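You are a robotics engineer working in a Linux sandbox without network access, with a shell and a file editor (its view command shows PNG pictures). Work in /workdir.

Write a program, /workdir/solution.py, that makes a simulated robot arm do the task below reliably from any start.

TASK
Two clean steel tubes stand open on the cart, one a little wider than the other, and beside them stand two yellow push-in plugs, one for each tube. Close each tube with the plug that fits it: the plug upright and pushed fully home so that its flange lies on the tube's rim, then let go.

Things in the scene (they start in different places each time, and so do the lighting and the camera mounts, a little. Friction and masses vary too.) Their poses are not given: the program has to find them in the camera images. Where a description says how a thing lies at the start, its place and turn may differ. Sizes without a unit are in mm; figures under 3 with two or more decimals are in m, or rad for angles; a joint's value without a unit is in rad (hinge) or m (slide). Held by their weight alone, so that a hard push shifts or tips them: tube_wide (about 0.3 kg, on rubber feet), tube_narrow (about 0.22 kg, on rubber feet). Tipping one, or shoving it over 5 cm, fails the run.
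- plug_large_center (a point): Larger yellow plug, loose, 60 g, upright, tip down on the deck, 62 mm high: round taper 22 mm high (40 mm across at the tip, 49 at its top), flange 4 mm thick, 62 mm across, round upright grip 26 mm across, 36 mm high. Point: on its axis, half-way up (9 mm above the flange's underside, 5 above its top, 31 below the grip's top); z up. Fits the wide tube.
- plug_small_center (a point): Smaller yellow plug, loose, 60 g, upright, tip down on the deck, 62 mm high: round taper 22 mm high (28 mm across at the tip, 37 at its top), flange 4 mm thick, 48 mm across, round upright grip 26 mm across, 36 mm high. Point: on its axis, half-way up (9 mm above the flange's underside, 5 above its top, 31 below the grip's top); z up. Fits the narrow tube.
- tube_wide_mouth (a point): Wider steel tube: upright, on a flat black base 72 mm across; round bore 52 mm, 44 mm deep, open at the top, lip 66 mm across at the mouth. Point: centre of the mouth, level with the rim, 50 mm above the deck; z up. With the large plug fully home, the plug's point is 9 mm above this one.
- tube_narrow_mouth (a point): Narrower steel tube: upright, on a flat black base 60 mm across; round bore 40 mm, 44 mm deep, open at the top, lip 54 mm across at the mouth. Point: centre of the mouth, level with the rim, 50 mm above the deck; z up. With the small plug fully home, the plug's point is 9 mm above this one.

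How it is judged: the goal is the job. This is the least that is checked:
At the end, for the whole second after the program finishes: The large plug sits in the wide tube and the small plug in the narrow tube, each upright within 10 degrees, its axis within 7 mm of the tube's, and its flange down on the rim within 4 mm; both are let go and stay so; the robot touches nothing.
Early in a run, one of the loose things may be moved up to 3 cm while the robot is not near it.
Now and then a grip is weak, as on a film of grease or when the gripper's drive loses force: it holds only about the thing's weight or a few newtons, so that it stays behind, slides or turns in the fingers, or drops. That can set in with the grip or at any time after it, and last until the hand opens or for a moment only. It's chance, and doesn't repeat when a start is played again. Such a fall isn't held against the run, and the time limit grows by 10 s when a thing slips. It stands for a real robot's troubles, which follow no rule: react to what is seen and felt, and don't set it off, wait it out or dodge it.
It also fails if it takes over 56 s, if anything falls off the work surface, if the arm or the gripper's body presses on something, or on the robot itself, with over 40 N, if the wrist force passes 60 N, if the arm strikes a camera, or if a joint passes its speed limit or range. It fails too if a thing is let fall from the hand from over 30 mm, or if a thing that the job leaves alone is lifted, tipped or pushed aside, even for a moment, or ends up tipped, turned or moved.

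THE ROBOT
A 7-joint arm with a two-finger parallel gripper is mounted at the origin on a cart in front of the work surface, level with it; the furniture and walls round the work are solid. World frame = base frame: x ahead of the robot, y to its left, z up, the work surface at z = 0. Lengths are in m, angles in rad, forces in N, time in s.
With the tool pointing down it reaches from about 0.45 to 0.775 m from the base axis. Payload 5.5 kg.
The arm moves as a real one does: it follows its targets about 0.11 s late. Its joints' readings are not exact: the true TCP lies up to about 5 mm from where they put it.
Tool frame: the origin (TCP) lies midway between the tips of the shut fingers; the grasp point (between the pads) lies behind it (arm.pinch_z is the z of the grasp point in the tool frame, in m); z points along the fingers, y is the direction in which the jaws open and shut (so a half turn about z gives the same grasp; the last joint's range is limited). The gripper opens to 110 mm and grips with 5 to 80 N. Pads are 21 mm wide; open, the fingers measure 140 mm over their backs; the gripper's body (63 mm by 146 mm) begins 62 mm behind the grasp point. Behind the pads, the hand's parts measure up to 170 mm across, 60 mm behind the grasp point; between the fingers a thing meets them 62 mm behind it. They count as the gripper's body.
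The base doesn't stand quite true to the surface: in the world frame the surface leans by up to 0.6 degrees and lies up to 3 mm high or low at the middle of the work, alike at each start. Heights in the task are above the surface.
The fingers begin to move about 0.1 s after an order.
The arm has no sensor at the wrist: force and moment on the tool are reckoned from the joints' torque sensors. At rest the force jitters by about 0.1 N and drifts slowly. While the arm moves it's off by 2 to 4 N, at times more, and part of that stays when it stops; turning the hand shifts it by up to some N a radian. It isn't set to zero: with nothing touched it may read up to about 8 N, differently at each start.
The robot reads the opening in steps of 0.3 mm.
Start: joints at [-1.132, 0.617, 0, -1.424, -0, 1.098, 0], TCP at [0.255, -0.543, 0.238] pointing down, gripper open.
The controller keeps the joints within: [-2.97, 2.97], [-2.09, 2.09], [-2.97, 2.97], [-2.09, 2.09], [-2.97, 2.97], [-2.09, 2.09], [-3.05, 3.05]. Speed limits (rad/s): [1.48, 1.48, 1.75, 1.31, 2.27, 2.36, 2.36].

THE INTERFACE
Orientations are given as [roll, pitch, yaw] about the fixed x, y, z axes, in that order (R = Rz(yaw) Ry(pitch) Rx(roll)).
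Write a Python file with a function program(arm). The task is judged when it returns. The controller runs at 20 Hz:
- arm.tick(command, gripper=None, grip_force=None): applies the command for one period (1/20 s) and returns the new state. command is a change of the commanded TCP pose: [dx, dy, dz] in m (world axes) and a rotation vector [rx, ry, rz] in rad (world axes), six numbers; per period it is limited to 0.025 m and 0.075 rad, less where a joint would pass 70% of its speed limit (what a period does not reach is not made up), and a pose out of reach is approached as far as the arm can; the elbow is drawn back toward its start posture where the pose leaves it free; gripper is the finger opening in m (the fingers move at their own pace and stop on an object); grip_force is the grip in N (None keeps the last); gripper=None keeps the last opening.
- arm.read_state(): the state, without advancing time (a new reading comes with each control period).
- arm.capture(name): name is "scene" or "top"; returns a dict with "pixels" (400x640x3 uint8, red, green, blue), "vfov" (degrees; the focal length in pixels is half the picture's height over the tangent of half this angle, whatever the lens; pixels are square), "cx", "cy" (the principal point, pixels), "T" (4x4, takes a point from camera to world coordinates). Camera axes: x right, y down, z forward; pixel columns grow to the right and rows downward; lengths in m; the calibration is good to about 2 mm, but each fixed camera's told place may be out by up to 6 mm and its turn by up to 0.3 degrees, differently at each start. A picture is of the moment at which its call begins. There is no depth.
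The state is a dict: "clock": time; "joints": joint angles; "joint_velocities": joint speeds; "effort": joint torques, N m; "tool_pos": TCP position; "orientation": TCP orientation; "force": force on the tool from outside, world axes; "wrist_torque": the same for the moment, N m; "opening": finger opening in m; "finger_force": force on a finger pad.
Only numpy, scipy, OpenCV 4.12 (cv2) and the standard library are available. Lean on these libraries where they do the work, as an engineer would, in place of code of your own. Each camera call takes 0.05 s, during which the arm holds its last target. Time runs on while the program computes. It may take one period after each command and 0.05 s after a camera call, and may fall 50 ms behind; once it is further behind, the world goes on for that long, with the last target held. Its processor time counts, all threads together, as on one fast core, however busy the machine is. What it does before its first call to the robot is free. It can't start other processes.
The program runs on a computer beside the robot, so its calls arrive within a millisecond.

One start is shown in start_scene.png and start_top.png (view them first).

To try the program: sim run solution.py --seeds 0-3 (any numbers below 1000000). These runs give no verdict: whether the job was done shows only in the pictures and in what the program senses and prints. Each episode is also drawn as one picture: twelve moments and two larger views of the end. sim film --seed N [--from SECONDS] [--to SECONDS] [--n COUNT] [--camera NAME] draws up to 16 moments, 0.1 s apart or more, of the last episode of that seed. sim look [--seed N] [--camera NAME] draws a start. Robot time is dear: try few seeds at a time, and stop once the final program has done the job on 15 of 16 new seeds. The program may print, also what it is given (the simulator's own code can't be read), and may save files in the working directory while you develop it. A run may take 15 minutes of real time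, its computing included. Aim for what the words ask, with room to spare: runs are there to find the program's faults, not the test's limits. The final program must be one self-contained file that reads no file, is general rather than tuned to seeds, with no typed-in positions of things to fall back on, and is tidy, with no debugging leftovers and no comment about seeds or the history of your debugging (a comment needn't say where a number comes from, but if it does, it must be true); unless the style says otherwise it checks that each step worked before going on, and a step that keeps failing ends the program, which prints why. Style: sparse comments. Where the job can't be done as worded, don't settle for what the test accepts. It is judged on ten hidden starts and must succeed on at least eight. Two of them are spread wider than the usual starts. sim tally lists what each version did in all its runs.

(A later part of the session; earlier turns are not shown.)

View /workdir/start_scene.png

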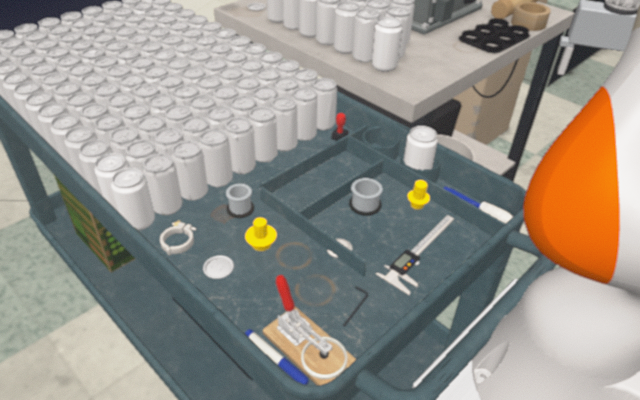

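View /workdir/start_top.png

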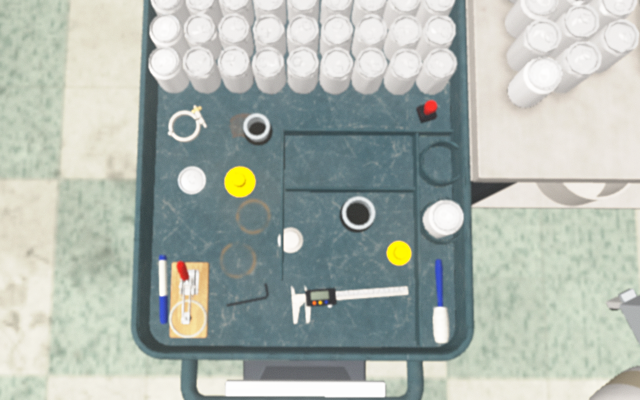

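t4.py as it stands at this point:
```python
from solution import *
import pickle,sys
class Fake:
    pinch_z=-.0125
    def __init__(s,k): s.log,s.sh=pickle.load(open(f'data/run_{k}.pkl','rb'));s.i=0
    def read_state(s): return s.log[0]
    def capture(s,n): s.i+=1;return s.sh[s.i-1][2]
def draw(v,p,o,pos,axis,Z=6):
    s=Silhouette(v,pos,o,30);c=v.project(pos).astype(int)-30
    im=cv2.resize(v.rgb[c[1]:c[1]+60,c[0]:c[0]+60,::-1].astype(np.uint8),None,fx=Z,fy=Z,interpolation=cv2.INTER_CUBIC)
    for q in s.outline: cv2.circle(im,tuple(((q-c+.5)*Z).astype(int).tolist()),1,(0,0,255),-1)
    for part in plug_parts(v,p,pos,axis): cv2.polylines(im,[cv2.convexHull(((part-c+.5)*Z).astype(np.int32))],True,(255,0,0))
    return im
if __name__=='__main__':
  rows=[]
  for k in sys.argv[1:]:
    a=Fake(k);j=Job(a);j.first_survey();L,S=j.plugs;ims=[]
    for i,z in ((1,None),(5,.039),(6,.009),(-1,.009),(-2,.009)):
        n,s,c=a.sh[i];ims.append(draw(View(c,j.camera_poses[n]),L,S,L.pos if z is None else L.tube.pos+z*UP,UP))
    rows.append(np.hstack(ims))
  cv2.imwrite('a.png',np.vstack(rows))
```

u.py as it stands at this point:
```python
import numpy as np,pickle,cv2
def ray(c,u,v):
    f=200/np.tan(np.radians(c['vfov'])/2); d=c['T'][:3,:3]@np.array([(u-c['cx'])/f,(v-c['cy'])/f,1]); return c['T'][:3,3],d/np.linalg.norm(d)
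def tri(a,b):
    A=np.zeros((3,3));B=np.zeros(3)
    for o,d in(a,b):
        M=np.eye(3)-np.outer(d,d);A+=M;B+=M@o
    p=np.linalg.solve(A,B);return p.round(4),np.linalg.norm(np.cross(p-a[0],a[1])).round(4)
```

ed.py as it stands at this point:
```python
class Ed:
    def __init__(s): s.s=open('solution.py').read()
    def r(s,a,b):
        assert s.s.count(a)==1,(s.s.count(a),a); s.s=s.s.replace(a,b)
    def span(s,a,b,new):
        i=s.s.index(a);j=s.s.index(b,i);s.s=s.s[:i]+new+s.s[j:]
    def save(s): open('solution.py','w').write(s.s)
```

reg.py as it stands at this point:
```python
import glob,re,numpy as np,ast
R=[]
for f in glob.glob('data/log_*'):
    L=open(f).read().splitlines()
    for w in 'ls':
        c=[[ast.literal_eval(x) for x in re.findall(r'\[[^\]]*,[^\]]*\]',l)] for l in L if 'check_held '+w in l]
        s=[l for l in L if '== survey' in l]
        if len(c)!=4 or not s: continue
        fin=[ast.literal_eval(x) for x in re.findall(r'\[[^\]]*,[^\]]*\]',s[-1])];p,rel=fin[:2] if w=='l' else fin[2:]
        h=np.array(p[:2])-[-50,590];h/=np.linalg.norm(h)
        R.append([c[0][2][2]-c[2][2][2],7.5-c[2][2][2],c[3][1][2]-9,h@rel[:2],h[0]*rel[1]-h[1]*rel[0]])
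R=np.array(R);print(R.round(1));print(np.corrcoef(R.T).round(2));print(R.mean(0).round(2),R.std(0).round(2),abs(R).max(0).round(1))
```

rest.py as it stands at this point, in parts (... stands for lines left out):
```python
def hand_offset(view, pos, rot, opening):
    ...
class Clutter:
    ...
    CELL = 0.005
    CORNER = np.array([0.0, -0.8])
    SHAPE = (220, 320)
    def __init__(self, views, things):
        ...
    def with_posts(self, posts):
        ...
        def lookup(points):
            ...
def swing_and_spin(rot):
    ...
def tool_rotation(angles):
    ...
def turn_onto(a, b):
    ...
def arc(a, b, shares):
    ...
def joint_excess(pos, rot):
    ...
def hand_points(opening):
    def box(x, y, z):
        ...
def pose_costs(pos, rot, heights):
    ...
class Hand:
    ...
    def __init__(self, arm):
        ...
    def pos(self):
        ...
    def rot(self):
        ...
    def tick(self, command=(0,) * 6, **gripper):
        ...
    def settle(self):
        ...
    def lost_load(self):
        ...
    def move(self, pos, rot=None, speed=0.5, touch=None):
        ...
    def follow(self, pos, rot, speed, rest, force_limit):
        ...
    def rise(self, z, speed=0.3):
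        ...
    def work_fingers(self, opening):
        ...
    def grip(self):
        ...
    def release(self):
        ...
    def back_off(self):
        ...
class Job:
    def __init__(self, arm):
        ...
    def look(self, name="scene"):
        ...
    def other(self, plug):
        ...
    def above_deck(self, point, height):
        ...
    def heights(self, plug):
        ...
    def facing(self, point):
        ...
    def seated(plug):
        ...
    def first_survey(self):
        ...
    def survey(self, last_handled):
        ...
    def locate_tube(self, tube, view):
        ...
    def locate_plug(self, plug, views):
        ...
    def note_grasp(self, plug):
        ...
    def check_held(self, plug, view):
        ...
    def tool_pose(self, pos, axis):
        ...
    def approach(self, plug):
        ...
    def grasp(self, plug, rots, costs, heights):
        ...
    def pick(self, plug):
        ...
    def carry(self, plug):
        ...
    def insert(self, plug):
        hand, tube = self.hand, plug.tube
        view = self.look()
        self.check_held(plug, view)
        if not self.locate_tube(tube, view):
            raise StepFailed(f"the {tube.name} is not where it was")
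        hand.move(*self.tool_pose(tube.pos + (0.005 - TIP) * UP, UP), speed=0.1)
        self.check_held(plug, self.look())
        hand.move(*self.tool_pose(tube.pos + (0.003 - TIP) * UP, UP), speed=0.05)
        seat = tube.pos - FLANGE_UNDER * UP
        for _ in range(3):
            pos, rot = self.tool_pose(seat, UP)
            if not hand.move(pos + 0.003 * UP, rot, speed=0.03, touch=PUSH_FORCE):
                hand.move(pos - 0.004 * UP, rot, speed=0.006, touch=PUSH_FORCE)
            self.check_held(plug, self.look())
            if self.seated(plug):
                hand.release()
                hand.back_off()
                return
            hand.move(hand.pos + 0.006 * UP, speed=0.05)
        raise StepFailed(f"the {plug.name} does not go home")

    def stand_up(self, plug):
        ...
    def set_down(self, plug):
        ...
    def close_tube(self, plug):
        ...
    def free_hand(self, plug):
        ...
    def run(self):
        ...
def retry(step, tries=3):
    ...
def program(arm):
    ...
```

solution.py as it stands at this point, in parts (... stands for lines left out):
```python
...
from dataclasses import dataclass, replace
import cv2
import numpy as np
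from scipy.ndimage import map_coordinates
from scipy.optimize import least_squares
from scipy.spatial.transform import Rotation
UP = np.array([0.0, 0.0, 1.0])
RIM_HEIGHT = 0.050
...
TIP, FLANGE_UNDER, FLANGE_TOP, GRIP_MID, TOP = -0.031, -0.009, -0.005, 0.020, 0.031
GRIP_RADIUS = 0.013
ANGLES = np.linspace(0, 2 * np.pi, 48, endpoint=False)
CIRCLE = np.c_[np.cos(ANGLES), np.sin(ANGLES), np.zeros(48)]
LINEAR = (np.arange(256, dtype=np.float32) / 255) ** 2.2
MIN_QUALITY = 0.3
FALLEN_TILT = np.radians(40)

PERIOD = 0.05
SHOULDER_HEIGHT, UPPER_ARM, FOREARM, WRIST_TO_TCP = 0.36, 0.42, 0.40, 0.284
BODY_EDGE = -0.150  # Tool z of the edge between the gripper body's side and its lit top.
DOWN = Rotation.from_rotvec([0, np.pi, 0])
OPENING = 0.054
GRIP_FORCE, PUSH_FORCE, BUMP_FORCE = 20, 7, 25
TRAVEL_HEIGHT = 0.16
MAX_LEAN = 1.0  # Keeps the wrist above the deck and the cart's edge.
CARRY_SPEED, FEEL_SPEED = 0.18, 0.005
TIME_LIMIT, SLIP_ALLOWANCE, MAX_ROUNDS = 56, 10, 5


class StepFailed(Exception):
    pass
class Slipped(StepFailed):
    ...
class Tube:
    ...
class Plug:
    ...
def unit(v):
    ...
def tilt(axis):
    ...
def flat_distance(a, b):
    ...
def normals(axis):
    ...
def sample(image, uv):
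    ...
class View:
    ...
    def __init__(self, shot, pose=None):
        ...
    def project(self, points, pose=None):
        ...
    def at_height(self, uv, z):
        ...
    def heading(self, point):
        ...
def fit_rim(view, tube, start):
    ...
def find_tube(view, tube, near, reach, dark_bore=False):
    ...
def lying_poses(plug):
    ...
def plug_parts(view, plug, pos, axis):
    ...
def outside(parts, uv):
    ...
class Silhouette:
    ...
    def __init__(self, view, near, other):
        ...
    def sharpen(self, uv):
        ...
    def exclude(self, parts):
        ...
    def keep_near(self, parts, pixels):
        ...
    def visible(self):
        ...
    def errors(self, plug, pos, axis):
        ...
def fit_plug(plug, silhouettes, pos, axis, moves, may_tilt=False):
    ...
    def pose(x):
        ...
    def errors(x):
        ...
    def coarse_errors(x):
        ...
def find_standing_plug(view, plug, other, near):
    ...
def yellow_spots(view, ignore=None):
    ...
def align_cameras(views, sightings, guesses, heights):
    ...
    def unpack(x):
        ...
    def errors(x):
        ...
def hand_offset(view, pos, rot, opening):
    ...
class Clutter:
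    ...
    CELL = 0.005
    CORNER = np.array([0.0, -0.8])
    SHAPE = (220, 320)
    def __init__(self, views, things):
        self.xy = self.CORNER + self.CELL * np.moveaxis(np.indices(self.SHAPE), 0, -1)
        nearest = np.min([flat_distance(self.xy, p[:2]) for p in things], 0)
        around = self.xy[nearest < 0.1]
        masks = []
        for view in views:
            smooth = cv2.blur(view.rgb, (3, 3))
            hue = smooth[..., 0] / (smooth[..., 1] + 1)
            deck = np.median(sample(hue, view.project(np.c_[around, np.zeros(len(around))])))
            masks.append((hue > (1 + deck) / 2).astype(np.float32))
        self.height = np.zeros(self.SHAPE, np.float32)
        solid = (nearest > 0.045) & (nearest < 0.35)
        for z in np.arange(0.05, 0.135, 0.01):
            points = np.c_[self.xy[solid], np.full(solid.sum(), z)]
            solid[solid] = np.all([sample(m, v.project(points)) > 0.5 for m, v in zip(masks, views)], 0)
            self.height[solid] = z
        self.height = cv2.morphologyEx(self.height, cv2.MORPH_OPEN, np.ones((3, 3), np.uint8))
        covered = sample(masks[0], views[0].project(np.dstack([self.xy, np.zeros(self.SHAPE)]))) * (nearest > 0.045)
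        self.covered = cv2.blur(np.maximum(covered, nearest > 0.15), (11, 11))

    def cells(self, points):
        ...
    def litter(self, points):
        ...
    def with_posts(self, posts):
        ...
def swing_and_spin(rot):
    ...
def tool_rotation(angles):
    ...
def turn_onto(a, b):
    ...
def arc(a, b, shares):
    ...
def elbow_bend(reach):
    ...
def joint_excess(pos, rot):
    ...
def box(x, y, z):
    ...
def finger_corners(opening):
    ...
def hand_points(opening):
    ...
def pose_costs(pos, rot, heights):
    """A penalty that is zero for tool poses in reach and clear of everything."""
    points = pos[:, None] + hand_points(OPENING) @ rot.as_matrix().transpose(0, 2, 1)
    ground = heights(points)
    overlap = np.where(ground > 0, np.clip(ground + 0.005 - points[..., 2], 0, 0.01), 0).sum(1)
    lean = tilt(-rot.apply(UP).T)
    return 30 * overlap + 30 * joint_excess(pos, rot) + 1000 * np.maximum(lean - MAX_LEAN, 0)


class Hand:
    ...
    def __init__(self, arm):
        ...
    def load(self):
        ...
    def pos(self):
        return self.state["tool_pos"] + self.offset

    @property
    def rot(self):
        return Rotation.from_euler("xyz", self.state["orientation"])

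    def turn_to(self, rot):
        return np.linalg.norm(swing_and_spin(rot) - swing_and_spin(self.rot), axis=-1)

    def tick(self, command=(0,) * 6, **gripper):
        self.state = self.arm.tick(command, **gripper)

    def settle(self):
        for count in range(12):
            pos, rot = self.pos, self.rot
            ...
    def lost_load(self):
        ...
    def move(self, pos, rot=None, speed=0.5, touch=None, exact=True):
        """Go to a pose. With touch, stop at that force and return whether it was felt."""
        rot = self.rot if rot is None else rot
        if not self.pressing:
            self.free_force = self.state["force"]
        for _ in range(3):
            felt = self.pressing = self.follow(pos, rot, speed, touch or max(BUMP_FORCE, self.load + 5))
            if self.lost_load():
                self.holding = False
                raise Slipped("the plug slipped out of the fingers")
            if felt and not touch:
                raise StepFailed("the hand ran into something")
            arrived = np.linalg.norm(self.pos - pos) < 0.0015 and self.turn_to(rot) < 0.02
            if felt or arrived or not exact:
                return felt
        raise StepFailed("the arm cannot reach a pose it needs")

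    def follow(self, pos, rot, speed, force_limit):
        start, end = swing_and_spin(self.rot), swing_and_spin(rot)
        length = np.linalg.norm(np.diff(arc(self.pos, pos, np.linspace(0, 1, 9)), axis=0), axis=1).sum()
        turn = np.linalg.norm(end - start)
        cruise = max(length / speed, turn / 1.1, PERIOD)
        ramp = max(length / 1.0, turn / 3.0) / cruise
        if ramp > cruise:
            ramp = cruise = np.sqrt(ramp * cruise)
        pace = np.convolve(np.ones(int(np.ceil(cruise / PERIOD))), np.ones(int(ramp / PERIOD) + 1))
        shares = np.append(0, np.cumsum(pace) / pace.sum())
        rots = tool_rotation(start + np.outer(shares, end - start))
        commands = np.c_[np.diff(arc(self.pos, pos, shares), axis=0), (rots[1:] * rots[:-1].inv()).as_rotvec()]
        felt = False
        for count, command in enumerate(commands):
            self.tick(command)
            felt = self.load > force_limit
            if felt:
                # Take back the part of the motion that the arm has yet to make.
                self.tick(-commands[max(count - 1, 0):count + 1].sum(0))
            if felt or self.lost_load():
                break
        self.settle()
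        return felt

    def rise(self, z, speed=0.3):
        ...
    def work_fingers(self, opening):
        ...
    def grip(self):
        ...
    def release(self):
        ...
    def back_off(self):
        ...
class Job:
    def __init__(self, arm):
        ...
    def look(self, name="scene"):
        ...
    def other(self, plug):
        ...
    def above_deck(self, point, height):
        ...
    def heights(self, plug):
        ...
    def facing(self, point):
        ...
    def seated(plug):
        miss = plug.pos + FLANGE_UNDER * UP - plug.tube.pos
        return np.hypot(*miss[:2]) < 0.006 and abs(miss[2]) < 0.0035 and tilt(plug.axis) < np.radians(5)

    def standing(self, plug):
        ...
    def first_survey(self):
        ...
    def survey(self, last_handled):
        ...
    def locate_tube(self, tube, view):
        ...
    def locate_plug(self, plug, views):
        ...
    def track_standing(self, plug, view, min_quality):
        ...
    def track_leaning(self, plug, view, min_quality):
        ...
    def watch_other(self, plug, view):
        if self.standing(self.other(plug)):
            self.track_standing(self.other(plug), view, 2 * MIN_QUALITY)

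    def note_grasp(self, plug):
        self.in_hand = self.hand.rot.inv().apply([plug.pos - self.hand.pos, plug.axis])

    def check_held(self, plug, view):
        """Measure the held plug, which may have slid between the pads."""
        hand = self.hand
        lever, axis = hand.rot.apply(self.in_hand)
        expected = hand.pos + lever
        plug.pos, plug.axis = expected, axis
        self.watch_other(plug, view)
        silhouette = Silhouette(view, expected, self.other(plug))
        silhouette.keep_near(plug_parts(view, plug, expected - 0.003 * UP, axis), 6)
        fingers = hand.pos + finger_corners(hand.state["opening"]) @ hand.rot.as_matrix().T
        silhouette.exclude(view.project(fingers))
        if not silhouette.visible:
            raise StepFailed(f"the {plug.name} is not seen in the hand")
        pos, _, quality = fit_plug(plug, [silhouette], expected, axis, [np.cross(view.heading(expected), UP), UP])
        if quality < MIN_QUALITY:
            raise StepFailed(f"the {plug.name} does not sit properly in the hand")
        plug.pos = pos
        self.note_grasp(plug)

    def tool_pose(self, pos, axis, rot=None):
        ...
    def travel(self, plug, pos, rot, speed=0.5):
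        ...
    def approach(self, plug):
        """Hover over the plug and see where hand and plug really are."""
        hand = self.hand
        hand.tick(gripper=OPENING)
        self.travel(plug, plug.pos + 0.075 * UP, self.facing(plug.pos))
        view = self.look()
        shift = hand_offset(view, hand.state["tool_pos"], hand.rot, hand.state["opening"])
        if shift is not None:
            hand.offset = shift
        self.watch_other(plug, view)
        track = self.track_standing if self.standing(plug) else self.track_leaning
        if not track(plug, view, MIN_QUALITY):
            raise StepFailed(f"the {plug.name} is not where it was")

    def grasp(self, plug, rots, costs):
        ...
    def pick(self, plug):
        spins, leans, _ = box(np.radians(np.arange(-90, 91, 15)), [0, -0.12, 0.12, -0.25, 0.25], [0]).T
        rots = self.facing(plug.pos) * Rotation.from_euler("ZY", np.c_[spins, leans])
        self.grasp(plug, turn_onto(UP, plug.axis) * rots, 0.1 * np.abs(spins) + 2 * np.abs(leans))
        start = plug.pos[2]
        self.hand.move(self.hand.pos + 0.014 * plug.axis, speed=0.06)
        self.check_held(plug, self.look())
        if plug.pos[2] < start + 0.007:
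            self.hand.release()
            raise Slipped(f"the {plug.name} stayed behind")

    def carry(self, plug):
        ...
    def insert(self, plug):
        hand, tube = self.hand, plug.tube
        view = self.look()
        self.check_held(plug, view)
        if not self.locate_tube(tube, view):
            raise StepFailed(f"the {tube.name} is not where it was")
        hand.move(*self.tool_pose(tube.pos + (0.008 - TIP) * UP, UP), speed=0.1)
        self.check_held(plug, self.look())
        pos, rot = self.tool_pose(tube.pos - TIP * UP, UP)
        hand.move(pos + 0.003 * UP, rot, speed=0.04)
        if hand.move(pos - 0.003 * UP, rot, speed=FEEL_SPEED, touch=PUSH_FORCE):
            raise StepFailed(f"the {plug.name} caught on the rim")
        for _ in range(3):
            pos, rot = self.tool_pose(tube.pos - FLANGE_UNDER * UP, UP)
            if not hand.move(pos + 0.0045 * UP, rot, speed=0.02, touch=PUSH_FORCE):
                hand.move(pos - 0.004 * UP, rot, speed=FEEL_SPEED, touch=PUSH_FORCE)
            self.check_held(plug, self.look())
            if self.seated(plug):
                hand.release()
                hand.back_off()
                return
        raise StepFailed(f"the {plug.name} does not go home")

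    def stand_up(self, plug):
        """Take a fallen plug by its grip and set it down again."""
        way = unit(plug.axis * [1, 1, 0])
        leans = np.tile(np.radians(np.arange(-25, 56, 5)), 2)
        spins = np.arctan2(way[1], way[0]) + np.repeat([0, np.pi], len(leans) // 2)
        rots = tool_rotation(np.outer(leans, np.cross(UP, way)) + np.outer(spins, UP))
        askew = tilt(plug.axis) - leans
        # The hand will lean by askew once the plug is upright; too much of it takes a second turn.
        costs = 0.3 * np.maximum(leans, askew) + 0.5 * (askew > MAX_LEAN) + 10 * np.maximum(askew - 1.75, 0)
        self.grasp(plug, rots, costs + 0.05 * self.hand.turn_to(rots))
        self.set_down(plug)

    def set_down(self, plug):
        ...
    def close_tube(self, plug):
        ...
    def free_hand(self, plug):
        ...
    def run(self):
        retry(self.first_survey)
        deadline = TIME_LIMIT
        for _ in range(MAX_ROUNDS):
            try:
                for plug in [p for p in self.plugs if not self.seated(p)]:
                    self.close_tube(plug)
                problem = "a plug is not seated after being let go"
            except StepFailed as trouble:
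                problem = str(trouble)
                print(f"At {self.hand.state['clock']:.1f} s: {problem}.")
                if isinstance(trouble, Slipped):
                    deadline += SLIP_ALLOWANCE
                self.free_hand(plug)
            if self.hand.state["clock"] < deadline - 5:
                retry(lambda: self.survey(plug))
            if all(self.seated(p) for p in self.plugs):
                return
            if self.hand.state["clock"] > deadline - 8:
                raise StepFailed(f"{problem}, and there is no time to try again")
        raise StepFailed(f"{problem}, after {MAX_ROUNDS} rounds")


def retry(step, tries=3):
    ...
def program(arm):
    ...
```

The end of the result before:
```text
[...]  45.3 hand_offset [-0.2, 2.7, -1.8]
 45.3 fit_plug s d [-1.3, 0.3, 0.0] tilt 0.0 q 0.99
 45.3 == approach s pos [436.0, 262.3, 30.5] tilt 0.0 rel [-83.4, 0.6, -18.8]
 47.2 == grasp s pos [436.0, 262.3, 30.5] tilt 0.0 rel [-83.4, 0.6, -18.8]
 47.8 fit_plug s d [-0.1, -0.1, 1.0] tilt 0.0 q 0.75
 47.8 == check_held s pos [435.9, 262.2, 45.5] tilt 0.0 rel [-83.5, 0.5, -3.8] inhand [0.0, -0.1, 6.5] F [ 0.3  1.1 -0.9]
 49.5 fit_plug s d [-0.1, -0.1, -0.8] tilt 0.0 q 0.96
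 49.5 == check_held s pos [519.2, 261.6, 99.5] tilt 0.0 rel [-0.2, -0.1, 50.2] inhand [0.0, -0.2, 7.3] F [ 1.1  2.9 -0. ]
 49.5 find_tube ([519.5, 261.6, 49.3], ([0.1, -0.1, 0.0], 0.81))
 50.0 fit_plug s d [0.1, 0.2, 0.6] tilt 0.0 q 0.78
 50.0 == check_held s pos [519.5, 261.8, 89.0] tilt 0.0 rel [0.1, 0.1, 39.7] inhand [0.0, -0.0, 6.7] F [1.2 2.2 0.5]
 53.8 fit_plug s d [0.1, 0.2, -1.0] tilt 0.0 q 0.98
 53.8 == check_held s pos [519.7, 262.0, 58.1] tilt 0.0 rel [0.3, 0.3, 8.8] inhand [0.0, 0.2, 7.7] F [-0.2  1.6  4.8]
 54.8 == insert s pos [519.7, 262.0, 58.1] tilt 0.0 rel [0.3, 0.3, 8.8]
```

```bash
cd /workdir; cp data/log_* old/; cat > reg2.py <<'E'
import glob,re,numpy as np,ast,sys
R=[]
V=lambda l:[np.array(ast.literal_eval(x)) for x in re.findall(r'\[[^\]]*,[^\]]*\]',l)]
for f in glob.glob(sys.argv[1]+'/log_*'):
    L=[l for l in open(f).read().splitlines() if '==' in l]
    for i,l in enumerate(L):
        if 'grasp' in l and all('check_held' in x for x in L[i+1:i+5]) and len(L)>i+5:
            g=V(l);c=[V(x) for x in L[i+1:i+5]];p=c[3][0];D=-g[1]
            h=p[:2]-[-50,590];t=(750-60)/np.linalg.norm(h);h/=np.linalg.norm(h);lat=np.array([-h[1],h[0]])
            la=c[2][2][1]-c[0][2][1];ve=c[0][2][2]-c[2][2][2];miss=c[3][1][2]-9
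            e=la*lat+miss/t*h
            R.append([*D[:2],la,ve,miss,*e,ve-miss])
R=np.array(R);np.set_printoptions(suppress=True,linewidth=150);print(R.round(1))
A=np.c_[R[:,:2]/100,np.ones(len(R))]
for k,n in enumerate('lat vert miss ex ey ez'.split()):
    y=R[:,2+k];c=np.linalg.lstsq(A,y,rcond=None)[0];print(n,c.round(2),y.std().round(2),(y-A@c).std().round(2))
A=np.c_[R[:,3],np.ones(len(R))];y=R[:,4];c=np.linalg.lstsq(A,y,rcond=None)[0];print(c,(y-A@c).std())
E
python3 reg2.py old
cat > t6.py <<'E'
from t4 import *
import glob
np.set_printoptions(suppress=True,linewidth=150)
for k in ['3261522','3275426','3306772','3460752']:
    a=Fake(k);j=Job(a);j.first_survey();print(k)
    for n,s,c in a.sh[2:13]:
        if n=='scene':
            r=hand_offset(View(c,j.camera_poses[n]),s['tool_pos'],Rotation.from_euler('xyz',s['orientation']),s['opening']);print('  ',(s['tool_pos']*1e3).round(),swing_and_spin(Rotation.from_euler('xyz',s['orientation'])).round(2),None if r is None else (r*1e3).round(1))
E
python3 t6.py
```

```text
[[ 118.3  224.2   -0.4    0.5   -0.4   -0.6   -0.     0.9]
 [  77.  -309.7   -0.5   -0.7    0.9    0.4   -1.3   -1.6]
 [ -36.2 -120.4   -0.4    0.3    1.1    0.6   -1.2   -0.8]
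 [   4.1  -93.5    0.2    0.3    1.4    1.3   -1.2   -1.1]
 [   2.   276.4   -1.4   -1.8   -1.5   -2.2   -0.1   -0.3]
 [ 164.2 -266.8    2.7    0.9    1.     3.     0.6   -0.1]
 [ 113.9   58.1    0.5   -1.2   -0.6   -0.2    0.8   -0.6]
 [  16.1  -61.9    1.9    0.5    1.2    2.5    0.    -0.7]
 [  84.7  -58.5    0.1    0.4    0.1    0.1    0.     0.3]
 [  39.  -313.2    0.4    0.3    1.7    1.8   -1.6   -1.4]
 [  78.2  175.8   -0.6    0.6   -0.4   -0.7   -0.2    1. ]
 [ 127.7 -151.3    0.1    0.4    0.4    0.5   -0.3    0. ]
 [   7.3   94.3   -0.7   -1.1    0.7    0.2   -1.1   -1.8]
 [ 156.5   -2.3   -0.2    0.     0.1   -0.    -0.2   -0.1]
 [ 141.3 -181.7   -0.     0.1    0.7    0.7   -0.6   -0.6]
 [ -21.2  464.3   -2.8   -5.4   -3.9   -4.6   -0.6   -1.5]
 [  83.4   -0.6    0.1   -0.2   -0.2   -0.1    0.2   -0. ]
 [ 125.2  -51.7   -0.5    1.4   -0.4   -0.7   -0.     1.8]
 [  70.7  162.6    0.3    0.3   -1.    -0.8    1.     1.3]
 [ 156.1  223.    -0.3   -1.3   -2.1   -2.2    1.2    0.8]
 [  88.5 -371.2    2.3    1.2    2.     3.7   -0.8   -0.8]
 [ 124.6  196.4    0.    -0.7   -0.9   -0.9    0.7    0.2]
 [  38.2 -207.8    1.4    1.7    0.6    1.5    0.4    1.1]
 [  43.5  117.2   -0.3   -0.8   -1.5   -1.4    1.     0.7]
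 [ -90.3 -208.7    0.3   -0.4    1.9    1.7   -1.9   -2.3]]
lat [ 0.38 -0.36 -0.23] 1.1 0.76
vert [ 0.56 -0.42 -0.64] 1.36 0.97
miss [-0.33 -0.57  0.17] 1.34 0.6
ex [-0.05 -0.73  0.06] 1.73 0.83
ey [ 0.74  0.18 -0.68] 0.82 0.56
ez [ 0.9   0.16 -0.81] 1.04 0.81
[0.69591421 0.16683187] 0.9546074091778511
3261522
   [517. 159. 106.] [ 0.    0.   -0.67] [ 0.6  2.8 -1.5]
   [517. 156.  54.] [ 0.   -0.   -0.67] [ 0.5  2.8 -1.5]
   [658. -26. 109.] [-0.    0.   -0.73] [ 0.9  2.6 -1.7]
   [678. -17.  97.] [ 0.   -0.   -0.73] [ 0.8  2.6 -1.7]
   [678. -17.  68.] [ 0.   -0.   -0.73] [ 1.8  3.8 -1.7]
   [ 542. -206.  152.] [ 0.    0.   -0.94] [ 1.2  2.6 -2.6]
   [ 542. -206.   56.] [-0.  -0.   0.1] [2.5 0.8 1.3]
   [519. 258. 111.] [ 0.    0.   -0.54] [-0.1  3.  -1.9]
   [521. 261. 105.] [-0.    0.   -0.54] [-0.1  3.  -1.9]
   [521. 261.  71.] [ 0.   -0.   -0.54] [ 0.1  2.9 -1.4]
   [520. 260.  71.] [-0.   -0.   -0.54] [ 0.1  2.9 -1.4]
3275426
   [449. -95. 155.] [ 0.   -0.   -0.96] [5.3 3.7 0. ]
   [444. -98.  53.] [-0.   -0.   -0.96] [6.  3.7 0.4]
   [600. 124. 107.] [ 0.    0.   -0.64] [4.4 4.8 0.8]
   [600. 124.  97.] [-0.    0.   -0.64] [4.4 4.8 0.8]
   [600. 124.  65.] [-0.   -0.   -0.64] [4.7 5.2 0.8]
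   [515. 171. 113.] [-0.    0.   -0.66] [3.7 4.1 0.4]
   [517. 171.  52.] [ 0.   -0.   -0.66] [4.6 4.7 0.7]
   [ 605. -200.  146.] [-0.    0.   -0.89] [ 5.7  4.9 -0.4]
   [ 604. -201.   94.] [ 0.   -0.   -0.89] [6.7 5.3 0. ]
   [ 603. -202.   67.] [-0.   -0.   -0.89] [6.7 5.3 0. ]
3306772
   [512. -31. 155.] [ 0.    0.   -0.82] [ 2.9  4.2 -1.7]
   [509. -35.  53.] [-0.   -0.   -0.82] [ 4.3  5.6 -1.6]
   [587. 140. 109.] [ 0.    0.   -0.59] [ 2.9  5.3 -0.8]
   [587. 140.  96.] [-0.   -0.   -0.59] [ 3.1  5.1 -0.4]
   [587. 140.  66.] [ 0.   -0.   -0.59] [ 3.4  5.5 -0.4]
   [503. 160. 115.] [-0.    0.   -0.64] [ 2.8  4.8 -0.8]
   [503. 159.  52.] [ 0.   -0.   -0.64] [ 3.1  5.2 -0.7]
   [631.   8. 147.] [-0.    0.   -0.69] [ 3.2  5.1 -1.3]
   [631.   8.  94.] [ 0.    0.   -0.69] [ 3.2  5.1 -1.2]
   [631.   8.  66.] [ 0.   -0.   -0.69] [ 3.8  5.9 -1.2]
3460752
   [ 489. -114.  155.] [ 0.    0.   -0.93] [-0.1  1.9 -2.6]
   [ 490. -116.   56.] [-0.   -0.   -0.93] [-0.2  2.  -2.4]
   [615.  80. 111.] [ 0.    0.   -0.67] [-0.6  2.4 -2.9]
   [615.  80.  99.] [-0.    0.   -0.67] [-0.3  2.8 -2.8]
   [615.  80.  69.] [-0.   -0.   -0.67] [-0.7  2.5 -2.8]
   [451. 200. 116.] [ 0.    0.   -0.68] [-1.2  1.7 -2.2]
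   [453. 200.  54.] [ 0.   -0.   -0.68] [-1.3  1.7 -2.1]
   [492.  -7. 111.] [-0.    0.   -0.85] [-1.   1.9 -2.8]
   [491.  -7.  98.] [ 0.   -0.   -0.85] [-1.   1.9 -2.8]
   [491.  -8.  69.] [ 0.   -0.   -0.85] [-0.5  2.  -2.4]
```

```bash
cd /workdir; python3 -c "
from u import *
d=pickle.load(open('data/cap_3444671.pkl','rb'))
# cart rim height: project the rim's crest seen from the top into the scene picture
im=cv2.resize(d['scene']['pixels'][:,:,::-1],None,fx=2.5,fy=2.5)
from solution import View
t,s=View(d['top']),View(d['scene'])
for z,c in((.04,(0,0,255)),(.07,(0,255,0)),(.1,(255,0,255))):
  for uv in[(151,150),(149,220),(147,290),(473,150),(476,220),(480,300)]:
    cv2.circle(im,tuple((s.project(t.at_height(np.array(uv),z))*2.5).astype(int).tolist()),3,c,-1)
cv2.imwrite('b.png',im)"
```

View /workdir/pics/film_25_12.png

View /workdir/b.png

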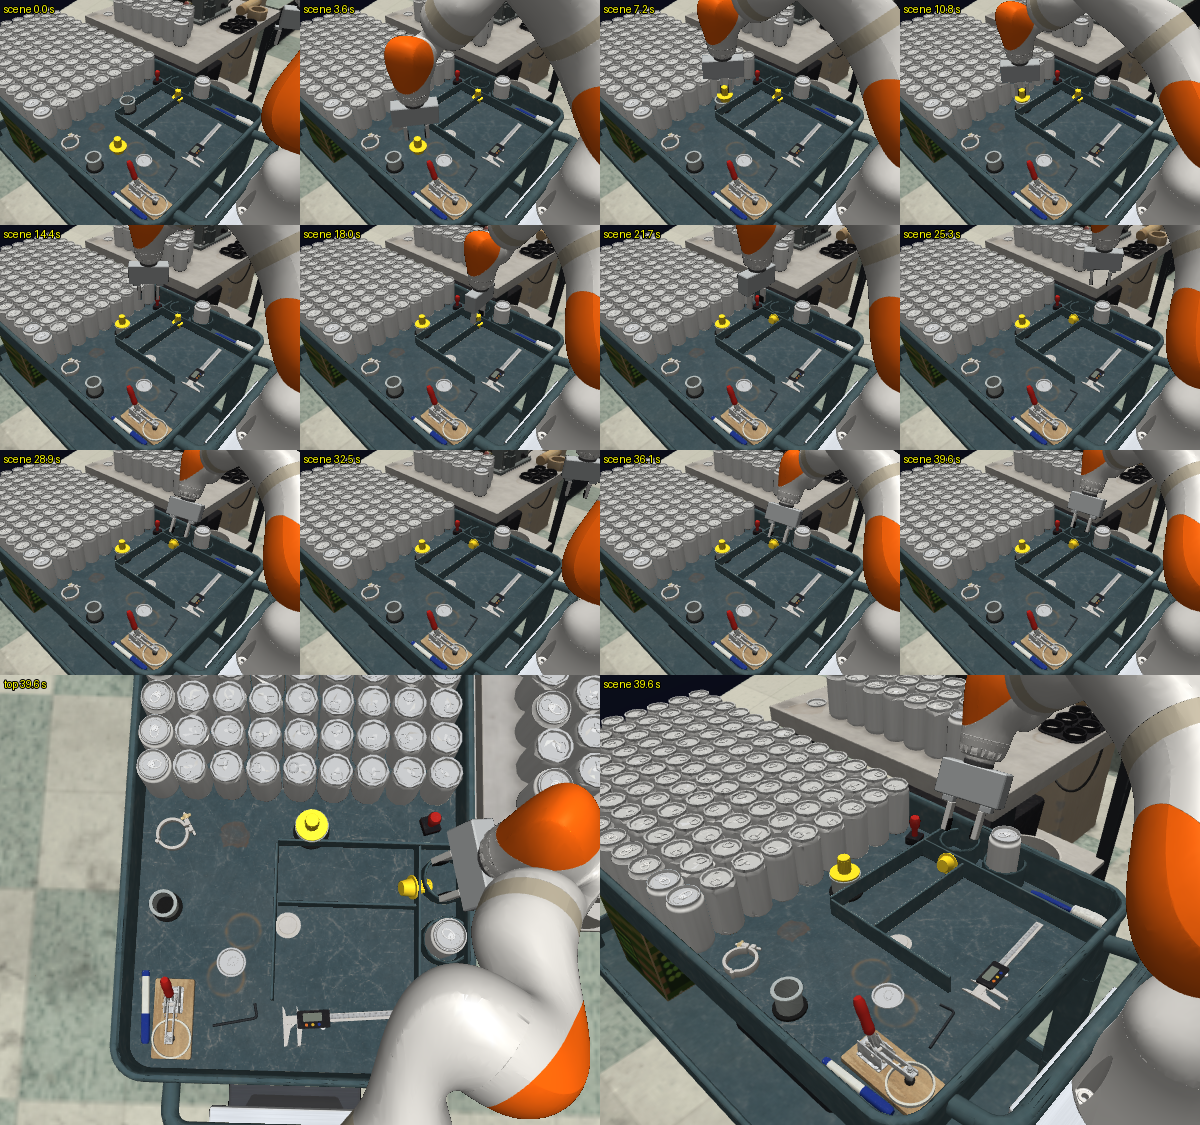

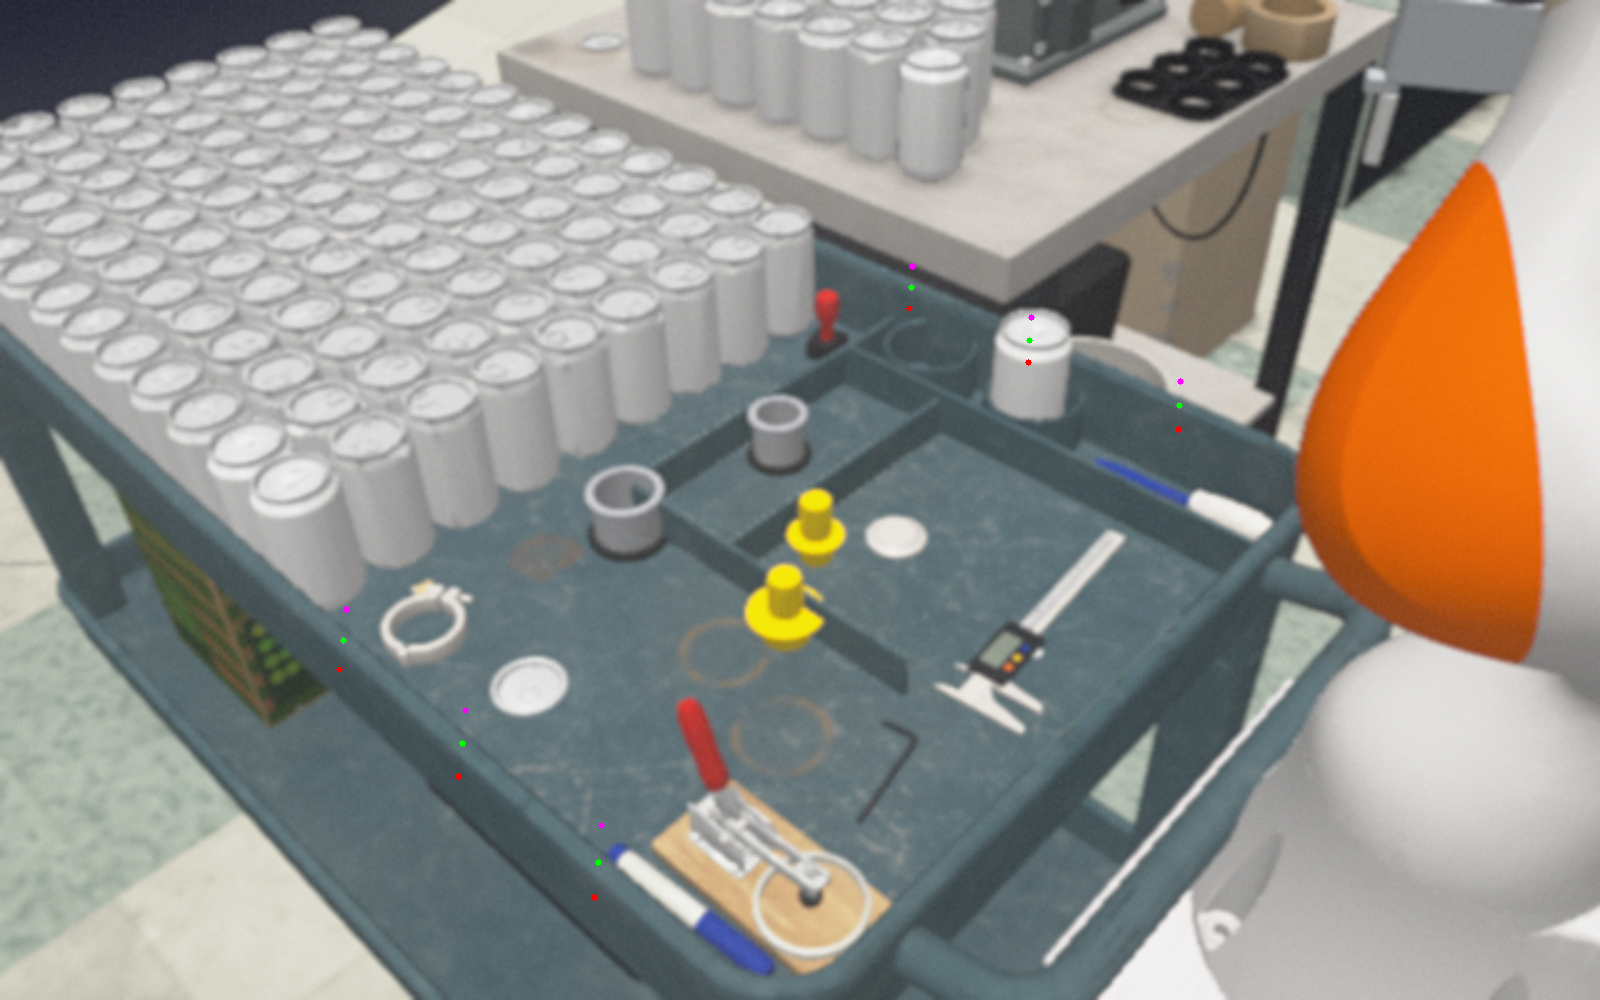

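```bash
cd /workdir; python3 -c "
from u import *
d=pickle.load(open('data/cap_3444671.pkl','rb'))
for n,a,b in [('table corner',(484,192),(403,104)),('can on table',(556,85),(373,24))]: print(n,tri(ray(d['top'],*a),ray(d['scene'],*b)))
from t4 import *
import glob
for f in sorted(glob.glob('data/run_*')):
    a=Fake(f[9:-4]);P=np.vstack([s['tool_pos']+Rotation.from_euler('xyz',s['orientation']).apply(hand_points(s['opening'])) for s in a.log]);m=(P[:,0]>.51)&(P[:,1]<-.29)
    print(f,P[m,2].min().round(3) if m.any() else None)
"
```

```text
table corner (array([ 0.5335, -0.3115,  0.138 ]), np.float64(0.0051))
can on table (array([ 0.7066, -0.4137,  0.2466]), np.float64(0.0038))
data/run_3164880.pkl 0.194
data/run_3196717.pkl 0.196
data/run_3198574.pkl 0.181
data/run_3205561.pkl 0.146
data/run_3217279.pkl 0.177
data/run_3261522.pkl 0.183
data/run_3275426.pkl 0.169
data/run_3306772.pkl 0.19
data/run_3336361.pkl 0.188
data/run_3442138.pkl 0.205
data/run_3444671.pkl 0.161
data/run_3449073.pkl 0.198
data/run_3455985.pkl 0.187
data/run_3458935.pkl 0.178
data/run_3460752.pkl 0.262
```

```bash
cd /workdir; python3 - <<'E'
from ed import *
e=Ed()
e.r("TRAVEL_HEIGHT = 0.16","TRAVEL_HEIGHT = 0.2")
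e.r("MAX_LEAN = 1.0 ","MAX_LEAN = 1.12 ")
e.r("np.arange(0.05, 0.135, 0.01)","np.arange(0.05, 0.155, 0.01)")
e.r("(nearest < 0.35)","(nearest < 0.5)")
e.r("points[..., 2], 0, 0.01), 0)","points[..., 2], 0, 0.03), 0)")
e.r("return 30 * overlap","return 15 * overlap")
e.r("turn / 1.1","turn / 1.3")
e.r("0.5 * (askew > MAX_LEAN)","(askew > MAX_LEAN)")
e.r("OPENING = 0.054\n","BASE_TURN = Rotation.from_rotvec(0.007 * UP)  # Calibrated turn from the arm's readings to the cameras' frame.\nOPENING = 0.054\n")
e.r('return self.state["tool_pos"] + self.offset','return BASE_TURN.apply(self.state["tool_pos"]) + self.offset')
e.r('return Rotation.from_euler("xyz", self.state["orientation"])','return BASE_TURN * Rotation.from_euler("xyz", self.state["orientation"])')
e.r("self.arm.tick(command, **gripper)","self.arm.tick(BASE_TURN.apply(np.reshape(command, (2, 3)), inverse=True).ravel(), **gripper)")
e.r("command=(0,) * 6","command=(0.0,) * 6")
e.r('hand_offset(view, hand.state["tool_pos"], hand.rot','hand_offset(view, hand.pos - hand.offset, hand.rot')
e.span("            if not hand.move(pos + 0.0045","                hand.release()",'''            felt = (hand.move(pos + 0.0045 * UP, rot, speed=0.02, touch=PUSH_FORCE)
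                    or hand.move(pos - 0.005 * UP, rot, speed=FEEL_SPEED, touch=PUSH_FORCE))
            self.check_held(plug, self.look())
            # One camera confuses height with distance; a firm stop near the seat settles it.
            if felt and abs(plug.pos[2] - seat[2]) < 0.006:
                plug.pos[2] = seat[2]
            if self.seated(plug):
''')
e.r('''        for _ in range(3):
            pos, rot = self.tool_pose(tube.pos - FLANGE_UNDER * UP, UP)''','''        seat = tube.pos - FLANGE_UNDER * UP
        for _ in range(2):
            pos, rot = self.tool_pose(seat, UP)''')
e.r("np.hypot(*miss[:2]) < 0.006","np.hypot(*miss[:2]) < 0.008")
e.r("deadline += SLIP_ALLOWANCE","deadline = TIME_LIMIT + SLIP_ALLOWANCE")
e.save()
E
rm data/log_*; cat solution.py dbg_tail.py > dev.py; sim run dev.py --seeds 12-17 | grep -v drawn; python3 reg2.py data
```

```text
seed 12: ran (33.62 s, 0.12 s of it while the program computed)
  peaks (forces smoothed over 0.04 s; joint_speed as a share of its limit): {'wrist_N': 10.27, 'joint_speed': 0.55}
  printed:
    Both tubes are closed.
    id 3261522
      2.7 hand_offset [-0.5, 0.4, -0.8]
     15.5 hand_offset [-1.4, 0.2, -1.8]
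     32.2 == survey l pos [679.2, -13.6, 59.6] tilt 0.0 rel [0.4, 0.8, 9.5] | s pos [520.8, 262.4, 58.1] tilt 0.0 rel [-1.0, 1.5, 8.8]
seed 13: ran (31.92 s, 0.12 s of it while the program computed)
  peaks (forces smoothed over 0.04 s; joint_speed as a share of its limit): {'wrist_N': 8.54, 'joint_speed': 0.54}
  printed:
    Both tubes are closed.
    id 3455985
      2.7 hand_offset [2.7, 1.0, 2.0]
     16.1 hand_offset [2.0, 0.6, 0.8]
     30.5 == survey l pos [544.0, -147.3, 59.6] tilt 0.0 rel [0.8, -0.1, 9.6] | s pos [669.1, 19.8, 58.6] tilt 0.0 rel [1.1, 0.0, 9.0]
seed 14: ran (32.62 s, 0.12 s of it while the program computed)
  peaks (forces smoothed over 0.04 s; joint_speed as a share of its limit): {'wrist_N': 15.91, 'joint_speed': 0.52}
  printed:
    Both tubes are closed.
    id 3205561
      2.6 hand_offset [1.7, 3.1, -0.8]
     14.0 hand_offset [1.7, 2.7, -1.7]
     31.2 == survey l pos [525.9, -5.0, 59.1] tilt 0.0 rel [1.2, 0.8, 9.1] | s pos [657.8, 172.4, 58.6] tilt 0.0 rel [0.9, -0.4, 8.6]
seed 15: ran (30.36 s, 0.16 s of it while the program computed)
  peaks (forces smoothed over 0.04 s; joint_speed as a share of its limit): {'wrist_N': 12.82, 'joint_speed': 0.69}
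  printed:
    Both tubes are closed.
    id 3245655
      2.0 hand_offset [-2.3, -1.0, -0.9]
     13.6 hand_offset [-0.7, -0.7, 0.0]
     29.0 == survey l pos [577.1, 6.4, 58.7] tilt 0.0 rel [0.8, -0.2, 9.4] | s pos [677.1, -14.0, 58.0] tilt 0.0 rel [0.6, 0.4, 9.1]
seed 16: stopped at 4.06 s: the force at the wrist passed 60 N (4.06 s, 0.13 s of it while the program computed)
  peaks (forces smoothed over 0.04 s; joint_speed as a share of its limit): {'wrist_N': 66.28, 'joint_speed': 0.53}
  printed:
    id 3172244
      2.7 hand_offset [-1.7, -1.8, -0.4]
seed 17: ran (28.57 s, 0.12 s of it while the program computed)
  peaks (forces smoothed over 0.04 s; joint_speed as a share of its limit): {'wrist_N': 13.21, 'joint_speed': 0.68}
  printed:
    Both tubes are closed.
    id 3414612
      2.6 hand_offset [1.5, 2.0, 0.0]
     14.1 hand_offset [1.6, 1.9, -0.4]
     27.2 == survey l pos [649.6, 161.7, 58.6] tilt 0.0 rel [0.9, 0.8, 8.9] | s pos [624.5, -91.7, 59.4] tilt 0.0 rel [-0.1, 0.9, 9.2]
6 run
[[ -36.3 -120.5   -0.5   -0.6    0.6    0.1   -0.9   -1.2]
 [  93.3  322.8   -0.3    1.4    0.7    0.6   -0.7    0.7]
 [ 110.4   32.2   -0.6    0.     0.1   -0.2   -0.6   -0.1]
 [  81.6  -74.2   -0.5    0.8   -0.3   -0.6   -0.1    1.1]
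 [  39.  -313.2   -1.    -0.2    1.1    0.2   -1.8   -1.3]
 [ 205.4  207.3   -0.9    1.4    0.9    0.4   -1.4    0.5]
 [ 141.3 -181.6   -1.6    0.1    0.5   -0.5   -1.7   -0.4]
 [ -21.2  464.4   -0.7   -2.    -1.2   -1.3   -0.    -0.8]
 [ 139.9  195.7   -0.1   -3.6    1.     0.8   -0.9   -4.6]
 [ 260.8 -104.7   -1.8    0.6    0.6   -0.5   -1.9    0. ]]
lat [-0.27  0.1  -0.57] 0.52 0.38
vert [ 0.51 -0.13 -0.67] 1.48 1.37
miss [ 0.29 -0.11  0.15] 0.66 0.54
ex [ 0.14 -0.   -0.26] 0.62 0.61
ey [-0.38  0.15 -0.67] 0.65 0.42
ez [ 0.22 -0.02 -0.83] 1.53 1.51
[0.06727997 0.41412879] 0.6573506254991758
```

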